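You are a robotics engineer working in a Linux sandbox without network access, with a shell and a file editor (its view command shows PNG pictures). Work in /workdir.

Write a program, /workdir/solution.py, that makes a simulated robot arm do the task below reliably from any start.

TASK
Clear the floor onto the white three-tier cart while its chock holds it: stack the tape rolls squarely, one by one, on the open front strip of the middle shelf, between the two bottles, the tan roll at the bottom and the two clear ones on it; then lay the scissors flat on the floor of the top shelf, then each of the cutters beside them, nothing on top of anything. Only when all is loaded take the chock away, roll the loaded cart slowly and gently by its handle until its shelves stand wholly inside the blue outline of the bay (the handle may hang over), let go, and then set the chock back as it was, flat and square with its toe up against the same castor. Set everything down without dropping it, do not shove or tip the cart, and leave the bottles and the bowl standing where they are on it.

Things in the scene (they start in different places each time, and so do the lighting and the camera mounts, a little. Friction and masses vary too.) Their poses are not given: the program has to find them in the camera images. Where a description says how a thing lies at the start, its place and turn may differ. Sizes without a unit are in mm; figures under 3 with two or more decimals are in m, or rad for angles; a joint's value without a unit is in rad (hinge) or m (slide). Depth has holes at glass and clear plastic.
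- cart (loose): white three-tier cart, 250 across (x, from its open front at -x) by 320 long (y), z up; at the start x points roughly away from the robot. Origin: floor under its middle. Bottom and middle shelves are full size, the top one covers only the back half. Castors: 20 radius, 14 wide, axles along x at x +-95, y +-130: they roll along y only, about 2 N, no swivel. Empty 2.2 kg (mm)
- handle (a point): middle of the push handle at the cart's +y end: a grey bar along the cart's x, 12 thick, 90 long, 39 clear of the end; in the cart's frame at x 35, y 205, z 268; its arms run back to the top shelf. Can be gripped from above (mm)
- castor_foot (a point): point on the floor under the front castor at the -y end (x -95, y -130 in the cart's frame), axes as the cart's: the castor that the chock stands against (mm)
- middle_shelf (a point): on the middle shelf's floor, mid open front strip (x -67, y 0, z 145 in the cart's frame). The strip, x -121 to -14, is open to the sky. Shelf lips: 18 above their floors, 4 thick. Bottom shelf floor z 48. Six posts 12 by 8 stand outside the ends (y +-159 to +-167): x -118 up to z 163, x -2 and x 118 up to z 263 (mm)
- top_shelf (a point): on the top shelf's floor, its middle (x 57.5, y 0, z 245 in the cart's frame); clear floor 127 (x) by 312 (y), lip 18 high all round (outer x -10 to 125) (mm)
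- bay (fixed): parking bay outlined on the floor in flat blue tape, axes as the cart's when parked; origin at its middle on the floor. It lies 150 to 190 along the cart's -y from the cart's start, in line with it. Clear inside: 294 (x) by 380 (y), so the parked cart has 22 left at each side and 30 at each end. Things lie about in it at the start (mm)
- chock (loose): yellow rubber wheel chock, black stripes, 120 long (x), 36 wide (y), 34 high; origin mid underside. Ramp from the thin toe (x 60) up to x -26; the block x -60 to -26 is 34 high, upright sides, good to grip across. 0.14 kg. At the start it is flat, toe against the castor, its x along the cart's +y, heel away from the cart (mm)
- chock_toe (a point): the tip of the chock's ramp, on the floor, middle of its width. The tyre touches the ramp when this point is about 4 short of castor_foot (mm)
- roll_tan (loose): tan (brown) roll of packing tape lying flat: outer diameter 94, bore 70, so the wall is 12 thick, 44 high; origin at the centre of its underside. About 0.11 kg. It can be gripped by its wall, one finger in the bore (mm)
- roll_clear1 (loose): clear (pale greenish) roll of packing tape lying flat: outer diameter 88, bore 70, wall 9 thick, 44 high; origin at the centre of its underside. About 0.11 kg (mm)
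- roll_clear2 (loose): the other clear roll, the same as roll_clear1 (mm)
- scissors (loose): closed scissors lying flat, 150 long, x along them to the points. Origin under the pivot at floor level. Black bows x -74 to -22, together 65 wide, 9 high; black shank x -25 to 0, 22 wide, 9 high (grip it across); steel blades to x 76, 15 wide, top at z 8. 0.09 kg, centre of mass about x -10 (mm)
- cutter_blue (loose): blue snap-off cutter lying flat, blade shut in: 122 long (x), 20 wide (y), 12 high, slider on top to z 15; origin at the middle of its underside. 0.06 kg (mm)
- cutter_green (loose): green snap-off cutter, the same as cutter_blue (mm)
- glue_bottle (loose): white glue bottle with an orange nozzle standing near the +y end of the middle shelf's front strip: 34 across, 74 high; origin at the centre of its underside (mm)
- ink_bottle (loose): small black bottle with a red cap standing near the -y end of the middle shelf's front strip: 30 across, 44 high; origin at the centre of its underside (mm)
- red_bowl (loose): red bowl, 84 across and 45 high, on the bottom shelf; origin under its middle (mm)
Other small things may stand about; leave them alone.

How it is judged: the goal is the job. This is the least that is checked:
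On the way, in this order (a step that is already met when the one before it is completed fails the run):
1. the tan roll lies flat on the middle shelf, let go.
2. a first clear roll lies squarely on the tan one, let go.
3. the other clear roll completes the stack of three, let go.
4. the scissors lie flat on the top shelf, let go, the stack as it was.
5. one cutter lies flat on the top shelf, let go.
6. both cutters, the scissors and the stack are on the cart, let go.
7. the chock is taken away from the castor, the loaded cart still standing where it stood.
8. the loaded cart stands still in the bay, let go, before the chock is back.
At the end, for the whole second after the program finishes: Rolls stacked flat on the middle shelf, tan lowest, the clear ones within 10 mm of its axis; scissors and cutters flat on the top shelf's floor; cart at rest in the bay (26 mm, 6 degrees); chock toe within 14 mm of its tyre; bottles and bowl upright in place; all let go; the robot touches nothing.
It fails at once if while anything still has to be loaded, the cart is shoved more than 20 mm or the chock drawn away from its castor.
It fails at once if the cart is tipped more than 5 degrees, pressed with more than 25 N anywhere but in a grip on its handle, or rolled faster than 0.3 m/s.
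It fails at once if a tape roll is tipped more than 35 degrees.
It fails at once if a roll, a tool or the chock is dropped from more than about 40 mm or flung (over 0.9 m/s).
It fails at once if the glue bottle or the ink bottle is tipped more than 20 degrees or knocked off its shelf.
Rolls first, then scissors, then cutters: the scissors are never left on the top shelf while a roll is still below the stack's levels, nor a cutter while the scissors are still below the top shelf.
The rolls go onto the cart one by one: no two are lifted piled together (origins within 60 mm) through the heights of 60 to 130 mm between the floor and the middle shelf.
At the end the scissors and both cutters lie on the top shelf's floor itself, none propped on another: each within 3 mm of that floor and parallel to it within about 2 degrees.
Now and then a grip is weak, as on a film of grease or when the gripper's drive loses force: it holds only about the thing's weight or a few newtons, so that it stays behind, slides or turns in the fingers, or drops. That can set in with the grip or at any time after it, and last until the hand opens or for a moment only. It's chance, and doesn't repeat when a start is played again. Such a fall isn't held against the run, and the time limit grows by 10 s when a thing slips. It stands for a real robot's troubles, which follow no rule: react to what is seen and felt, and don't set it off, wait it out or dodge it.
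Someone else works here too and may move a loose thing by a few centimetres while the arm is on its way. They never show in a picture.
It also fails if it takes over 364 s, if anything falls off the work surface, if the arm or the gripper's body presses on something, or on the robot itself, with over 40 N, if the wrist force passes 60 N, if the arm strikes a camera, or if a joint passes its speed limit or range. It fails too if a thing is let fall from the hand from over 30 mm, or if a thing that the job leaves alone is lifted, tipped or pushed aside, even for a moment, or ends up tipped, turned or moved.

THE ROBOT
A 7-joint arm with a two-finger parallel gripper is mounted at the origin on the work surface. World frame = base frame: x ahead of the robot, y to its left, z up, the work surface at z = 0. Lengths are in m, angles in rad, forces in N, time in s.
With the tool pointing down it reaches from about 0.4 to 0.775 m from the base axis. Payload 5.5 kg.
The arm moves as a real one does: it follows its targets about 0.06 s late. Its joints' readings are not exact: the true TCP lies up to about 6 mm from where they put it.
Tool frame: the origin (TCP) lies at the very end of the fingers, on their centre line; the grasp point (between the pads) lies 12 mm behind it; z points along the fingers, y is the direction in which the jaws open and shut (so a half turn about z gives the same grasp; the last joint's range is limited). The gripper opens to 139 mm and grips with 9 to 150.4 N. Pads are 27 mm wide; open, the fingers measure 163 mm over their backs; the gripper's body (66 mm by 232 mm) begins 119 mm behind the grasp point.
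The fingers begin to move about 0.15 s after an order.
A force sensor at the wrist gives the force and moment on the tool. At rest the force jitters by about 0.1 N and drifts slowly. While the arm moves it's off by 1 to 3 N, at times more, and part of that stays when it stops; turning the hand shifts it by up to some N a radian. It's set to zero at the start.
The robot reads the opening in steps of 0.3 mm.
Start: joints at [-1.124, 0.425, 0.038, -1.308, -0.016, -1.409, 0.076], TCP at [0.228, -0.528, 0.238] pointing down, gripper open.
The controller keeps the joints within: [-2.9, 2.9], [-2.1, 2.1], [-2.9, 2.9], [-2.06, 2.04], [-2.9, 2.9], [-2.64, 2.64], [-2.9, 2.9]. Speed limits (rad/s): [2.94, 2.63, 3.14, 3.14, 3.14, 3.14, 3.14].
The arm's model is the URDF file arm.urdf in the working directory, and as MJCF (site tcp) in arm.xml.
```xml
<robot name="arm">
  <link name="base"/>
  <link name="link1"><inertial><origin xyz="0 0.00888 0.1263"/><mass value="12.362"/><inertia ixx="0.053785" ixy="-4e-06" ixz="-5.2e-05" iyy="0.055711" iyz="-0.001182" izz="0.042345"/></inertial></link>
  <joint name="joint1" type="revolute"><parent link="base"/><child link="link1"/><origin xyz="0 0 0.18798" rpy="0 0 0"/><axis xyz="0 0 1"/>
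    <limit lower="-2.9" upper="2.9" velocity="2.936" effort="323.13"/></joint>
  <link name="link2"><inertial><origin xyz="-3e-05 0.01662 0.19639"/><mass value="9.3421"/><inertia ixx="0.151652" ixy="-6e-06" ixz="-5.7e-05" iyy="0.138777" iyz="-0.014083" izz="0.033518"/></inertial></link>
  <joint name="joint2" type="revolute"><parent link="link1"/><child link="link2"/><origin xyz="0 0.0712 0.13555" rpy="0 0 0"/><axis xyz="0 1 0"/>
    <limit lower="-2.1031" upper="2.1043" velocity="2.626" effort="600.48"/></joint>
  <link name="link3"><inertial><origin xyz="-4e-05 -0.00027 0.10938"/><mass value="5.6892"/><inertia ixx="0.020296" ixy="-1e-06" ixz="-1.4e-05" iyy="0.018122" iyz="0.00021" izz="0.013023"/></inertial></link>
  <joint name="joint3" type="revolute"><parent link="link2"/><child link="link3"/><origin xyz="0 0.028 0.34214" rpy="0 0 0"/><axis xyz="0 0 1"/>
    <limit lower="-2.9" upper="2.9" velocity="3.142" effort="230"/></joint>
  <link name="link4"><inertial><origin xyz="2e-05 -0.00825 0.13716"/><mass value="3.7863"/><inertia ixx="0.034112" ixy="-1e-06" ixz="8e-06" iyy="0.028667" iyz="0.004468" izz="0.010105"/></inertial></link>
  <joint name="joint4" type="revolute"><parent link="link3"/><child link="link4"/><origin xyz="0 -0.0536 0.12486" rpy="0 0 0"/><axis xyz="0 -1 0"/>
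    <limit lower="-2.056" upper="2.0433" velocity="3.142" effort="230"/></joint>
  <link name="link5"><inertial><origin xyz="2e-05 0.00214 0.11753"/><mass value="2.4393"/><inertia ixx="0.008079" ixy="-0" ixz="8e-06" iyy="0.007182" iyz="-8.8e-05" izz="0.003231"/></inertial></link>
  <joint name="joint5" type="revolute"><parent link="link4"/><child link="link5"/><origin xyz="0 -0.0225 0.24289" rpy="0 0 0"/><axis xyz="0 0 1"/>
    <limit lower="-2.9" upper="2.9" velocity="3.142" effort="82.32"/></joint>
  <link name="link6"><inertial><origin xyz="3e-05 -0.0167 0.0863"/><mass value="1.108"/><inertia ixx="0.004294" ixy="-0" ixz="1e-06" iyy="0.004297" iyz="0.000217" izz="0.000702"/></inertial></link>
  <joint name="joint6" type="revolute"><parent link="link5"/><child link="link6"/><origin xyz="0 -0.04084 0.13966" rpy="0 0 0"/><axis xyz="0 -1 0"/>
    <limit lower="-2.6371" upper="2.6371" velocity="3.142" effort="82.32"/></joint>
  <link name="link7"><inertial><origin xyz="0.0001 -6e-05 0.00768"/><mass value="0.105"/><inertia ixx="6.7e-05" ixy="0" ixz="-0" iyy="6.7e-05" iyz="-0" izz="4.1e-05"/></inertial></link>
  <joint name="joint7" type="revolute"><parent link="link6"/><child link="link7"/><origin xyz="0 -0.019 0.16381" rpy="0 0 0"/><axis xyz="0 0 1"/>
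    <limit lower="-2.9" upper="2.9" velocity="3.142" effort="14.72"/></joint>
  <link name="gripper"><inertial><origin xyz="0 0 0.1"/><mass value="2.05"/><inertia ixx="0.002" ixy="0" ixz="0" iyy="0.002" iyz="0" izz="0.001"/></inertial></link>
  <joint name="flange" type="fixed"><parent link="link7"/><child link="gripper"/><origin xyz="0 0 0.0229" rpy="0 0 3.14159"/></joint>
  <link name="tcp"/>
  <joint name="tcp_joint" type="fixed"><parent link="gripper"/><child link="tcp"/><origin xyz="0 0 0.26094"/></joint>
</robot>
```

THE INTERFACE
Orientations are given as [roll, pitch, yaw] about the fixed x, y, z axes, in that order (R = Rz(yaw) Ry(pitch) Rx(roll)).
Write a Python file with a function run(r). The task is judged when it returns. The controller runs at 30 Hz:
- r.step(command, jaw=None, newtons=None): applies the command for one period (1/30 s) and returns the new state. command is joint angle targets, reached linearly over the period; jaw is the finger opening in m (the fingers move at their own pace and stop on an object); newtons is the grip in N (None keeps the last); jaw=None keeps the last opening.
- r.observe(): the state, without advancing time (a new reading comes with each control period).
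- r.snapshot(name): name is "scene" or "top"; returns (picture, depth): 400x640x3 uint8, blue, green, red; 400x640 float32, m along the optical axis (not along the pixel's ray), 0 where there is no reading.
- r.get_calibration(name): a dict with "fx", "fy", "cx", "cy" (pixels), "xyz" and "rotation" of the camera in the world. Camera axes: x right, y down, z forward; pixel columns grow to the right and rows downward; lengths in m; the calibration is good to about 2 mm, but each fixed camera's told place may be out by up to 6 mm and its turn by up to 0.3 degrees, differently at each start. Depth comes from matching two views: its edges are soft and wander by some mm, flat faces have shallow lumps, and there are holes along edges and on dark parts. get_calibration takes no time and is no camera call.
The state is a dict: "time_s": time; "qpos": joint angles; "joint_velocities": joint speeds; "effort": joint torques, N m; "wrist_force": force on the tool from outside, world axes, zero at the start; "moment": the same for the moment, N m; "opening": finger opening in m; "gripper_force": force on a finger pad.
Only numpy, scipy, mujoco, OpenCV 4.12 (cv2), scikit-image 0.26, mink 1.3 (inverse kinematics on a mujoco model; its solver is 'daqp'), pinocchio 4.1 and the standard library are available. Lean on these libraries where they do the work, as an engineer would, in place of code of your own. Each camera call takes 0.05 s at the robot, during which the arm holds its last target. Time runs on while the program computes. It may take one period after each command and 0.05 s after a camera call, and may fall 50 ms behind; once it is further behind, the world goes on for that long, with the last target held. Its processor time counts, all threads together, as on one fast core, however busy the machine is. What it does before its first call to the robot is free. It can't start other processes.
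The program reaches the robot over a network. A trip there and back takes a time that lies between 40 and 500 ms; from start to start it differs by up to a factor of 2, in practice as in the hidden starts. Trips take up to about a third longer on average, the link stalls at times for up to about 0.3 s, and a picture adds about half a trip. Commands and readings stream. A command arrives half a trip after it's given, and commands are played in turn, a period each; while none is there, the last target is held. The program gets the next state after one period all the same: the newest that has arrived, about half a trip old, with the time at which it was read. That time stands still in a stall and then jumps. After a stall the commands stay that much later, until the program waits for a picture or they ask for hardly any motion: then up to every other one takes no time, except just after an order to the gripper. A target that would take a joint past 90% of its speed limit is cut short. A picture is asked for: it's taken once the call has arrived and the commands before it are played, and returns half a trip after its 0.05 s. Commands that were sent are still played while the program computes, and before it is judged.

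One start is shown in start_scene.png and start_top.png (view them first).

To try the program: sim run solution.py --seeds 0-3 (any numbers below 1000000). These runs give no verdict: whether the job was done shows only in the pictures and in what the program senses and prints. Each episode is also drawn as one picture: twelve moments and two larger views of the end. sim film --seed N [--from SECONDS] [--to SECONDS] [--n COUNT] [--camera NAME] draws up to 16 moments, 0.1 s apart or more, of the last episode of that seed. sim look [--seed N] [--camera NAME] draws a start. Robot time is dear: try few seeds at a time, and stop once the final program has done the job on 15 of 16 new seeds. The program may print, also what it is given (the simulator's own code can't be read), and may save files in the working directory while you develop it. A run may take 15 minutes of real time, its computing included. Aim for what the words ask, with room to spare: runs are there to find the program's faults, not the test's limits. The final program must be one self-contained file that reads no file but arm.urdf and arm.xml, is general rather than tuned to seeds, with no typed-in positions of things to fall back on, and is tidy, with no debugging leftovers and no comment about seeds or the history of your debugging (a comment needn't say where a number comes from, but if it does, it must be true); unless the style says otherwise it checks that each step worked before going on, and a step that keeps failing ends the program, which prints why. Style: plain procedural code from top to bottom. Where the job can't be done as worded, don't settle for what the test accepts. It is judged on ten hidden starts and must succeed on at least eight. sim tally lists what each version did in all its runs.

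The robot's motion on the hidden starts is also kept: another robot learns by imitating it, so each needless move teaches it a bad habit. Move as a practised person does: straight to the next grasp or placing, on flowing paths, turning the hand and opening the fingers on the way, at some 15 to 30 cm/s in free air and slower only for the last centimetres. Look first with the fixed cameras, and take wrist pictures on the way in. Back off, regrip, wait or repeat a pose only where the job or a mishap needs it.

```bash
cd /workdir; ls -la; cat arm.xml; sim --help; nproc; free -g
```

View /workdir/start_scene.png

View /workdir/start_top.png

```text
total 712
drwxr-xr-x  3 agent agent   4096 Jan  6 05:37 .
drwxr-xr-x 23 root  root    4096 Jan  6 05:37 ..
-rw-r--r--  1 agent agent   3478 Jan  1  1970 arm.urdf
-rw-r--r--  1 agent agent   2420 Jan  1  1970 arm.xml
drwxr-xr-x  2 agent agent   4096 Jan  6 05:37 pics
-rw-r--r--  1 agent agent 369301 Jan  1  1970 start_scene.png
-rw-r--r--  1 agent agent 333112 Jan  1  1970 start_top.png
<mujoco model="arm">
  <compiler angle="radian" eulerseq="XYZ"/>
  <worldbody>
    <body name="link1" pos="0 0 0.18798" euler="0 0 0">
      <joint name="joint1" axis="0 0 1" range="-2.9 2.9" armature="12.3"/>
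      <inertial pos="0 0.00888 0.1263" mass="12.362" fullinertia="0.053785 0.055711 0.042345 -4e-06 -5.2e-05 -0.001182"/>
      <body name="link2" pos="0 0.0712 0.13555" euler="0 0 0">
        <joint name="joint2" axis="0 1 0" range="-2.1031 2.1043" armature="34"/>
        <inertial pos="-3e-05 0.01662 0.19639" mass="9.3421" fullinertia="0.151652 0.138777 0.033518 -6e-06 -5.7e-05 -0.014083"/>
        <body name="link3" pos="0 0.028 0.34214" euler="0 0 0">
          <joint name="joint3" axis="0 0 1" range="-2.9 2.9" armature="4.43"/>
          <inertial pos="-4e-05 -0.00027 0.10938" mass="5.6892" fullinertia="0.020296 0.018122 0.013023 -1e-06 -1.4e-05 0.00021"/>
          <body name="link4" pos="0 -0.0536 0.12486" euler="0 0 0">
            <joint name="joint4" axis="0 -1 0" range="-2.056 2.0433" armature="3.27"/>
            <inertial pos="2e-05 -0.00825 0.13716" mass="3.7863" fullinertia="0.034112 0.028667 0.010105 -1e-06 8e-06 0.004468"/>
            <body name="link5" pos="0 -0.0225 0.24289" euler="0 0 0">
              <joint name="joint5" axis="0 0 1" range="-2.9 2.9" armature="0.524"/>
              <inertial pos="2e-05 0.00214 0.11753" mass="2.4393" fullinertia="0.008079 0.007182 0.003231 -0 8e-06 -8.8e-05"/>
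              <body name="link6" pos="0 -0.04084 0.13966" euler="0 0 0">
                <joint name="joint6" axis="0 -1 0" range="-2.6371 2.6371" armature="0.489"/>
                <inertial pos="3e-05 -0.0167 0.0863" mass="1.108" fullinertia="0.004294 0.004297 0.000702 -0 1e-06 0.000217"/>
                <body name="link7" pos="0 -0.019 0.16381" euler="0 0 0">
                  <joint name="joint7" axis="0 0 1" range="-2.9 2.9" armature="0.0973"/>
                  <inertial pos="0.0001 -6e-05 0.00768" mass="0.105" fullinertia="6.7e-05 6.7e-05 4.1e-05 0 -0 -0"/>
                  <body name="gripper" pos="0 0 0.0229" euler="0 0 3.14159">
                    <inertial pos="0 0 0.100" mass="2.05" diaginertia="0.002 0.002 0.001"/>
                    <site name="tcp" pos="0 0 0.26094"/>
                  </body>
                </body>
              </body>
            </body>
          </body>
        </body>
      </body>
    </body>
  </worldbody>
</mujoco>usage: sim [-h] {run,look,film,tally} ...

positional arguments:
  {run,look,film,tally}

options:
  -h, --help            show this help message and exit
4
               total        used        free      shared  buff/cache   available
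Mem:               7           0           7           0           0           7
Swap:              0           0           0
```

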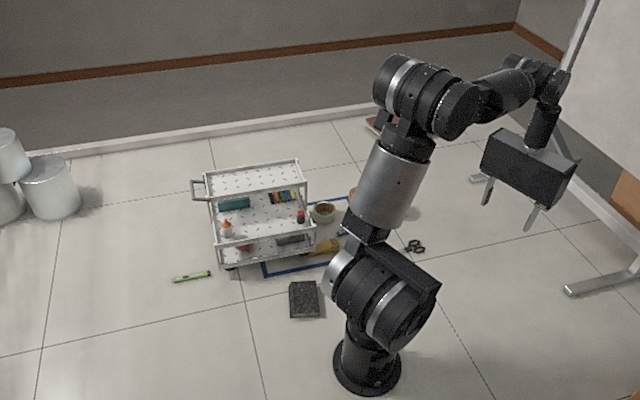

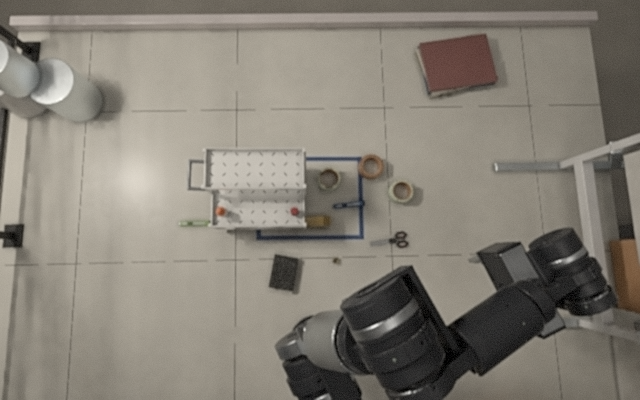

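```bash
cd /workdir; sim run --help; sim look --help; sim film --help; sim tally; ls pics; for s in 1 2 3 4 5 6; do sim look --seed $s --camera top; done; ls pics; which python python3; python3 -V
```

```text
usage: sim run [-h] [--seeds SEEDS] [--film] program

positional arguments:
  program

options:
  -h, --help     show this help message and exit
  --seeds SEEDS
  --film
usage: sim look [-h] [--seed SEED] [--camera CAMERA]

options:
  -h, --help       show this help message and exit
  --seed SEED
  --camera CAMERA
usage: sim film [-h] [--seed SEED] [--from START] [--to STOP] [--n N]
                [--camera CAMERA]

options:
  -h, --help       show this help message and exit
  --seed SEED
  --from START
  --to STOP
  --n N
  --camera CAMERA
no runs yet
picture: /workdir/pics/look_1.png
picture: /workdir/pics/look_2.png
picture: /workdir/pics/look_3.png
picture: /workdir/pics/look_4.png
picture: /workdir/pics/look_5.png
picture: /workdir/pics/look_6.png
look_1.png
look_2.png
look_3.png
look_4.png
look_5.png
look_6.png
/bin/python
/bin/python3
Python 3.13.15
```

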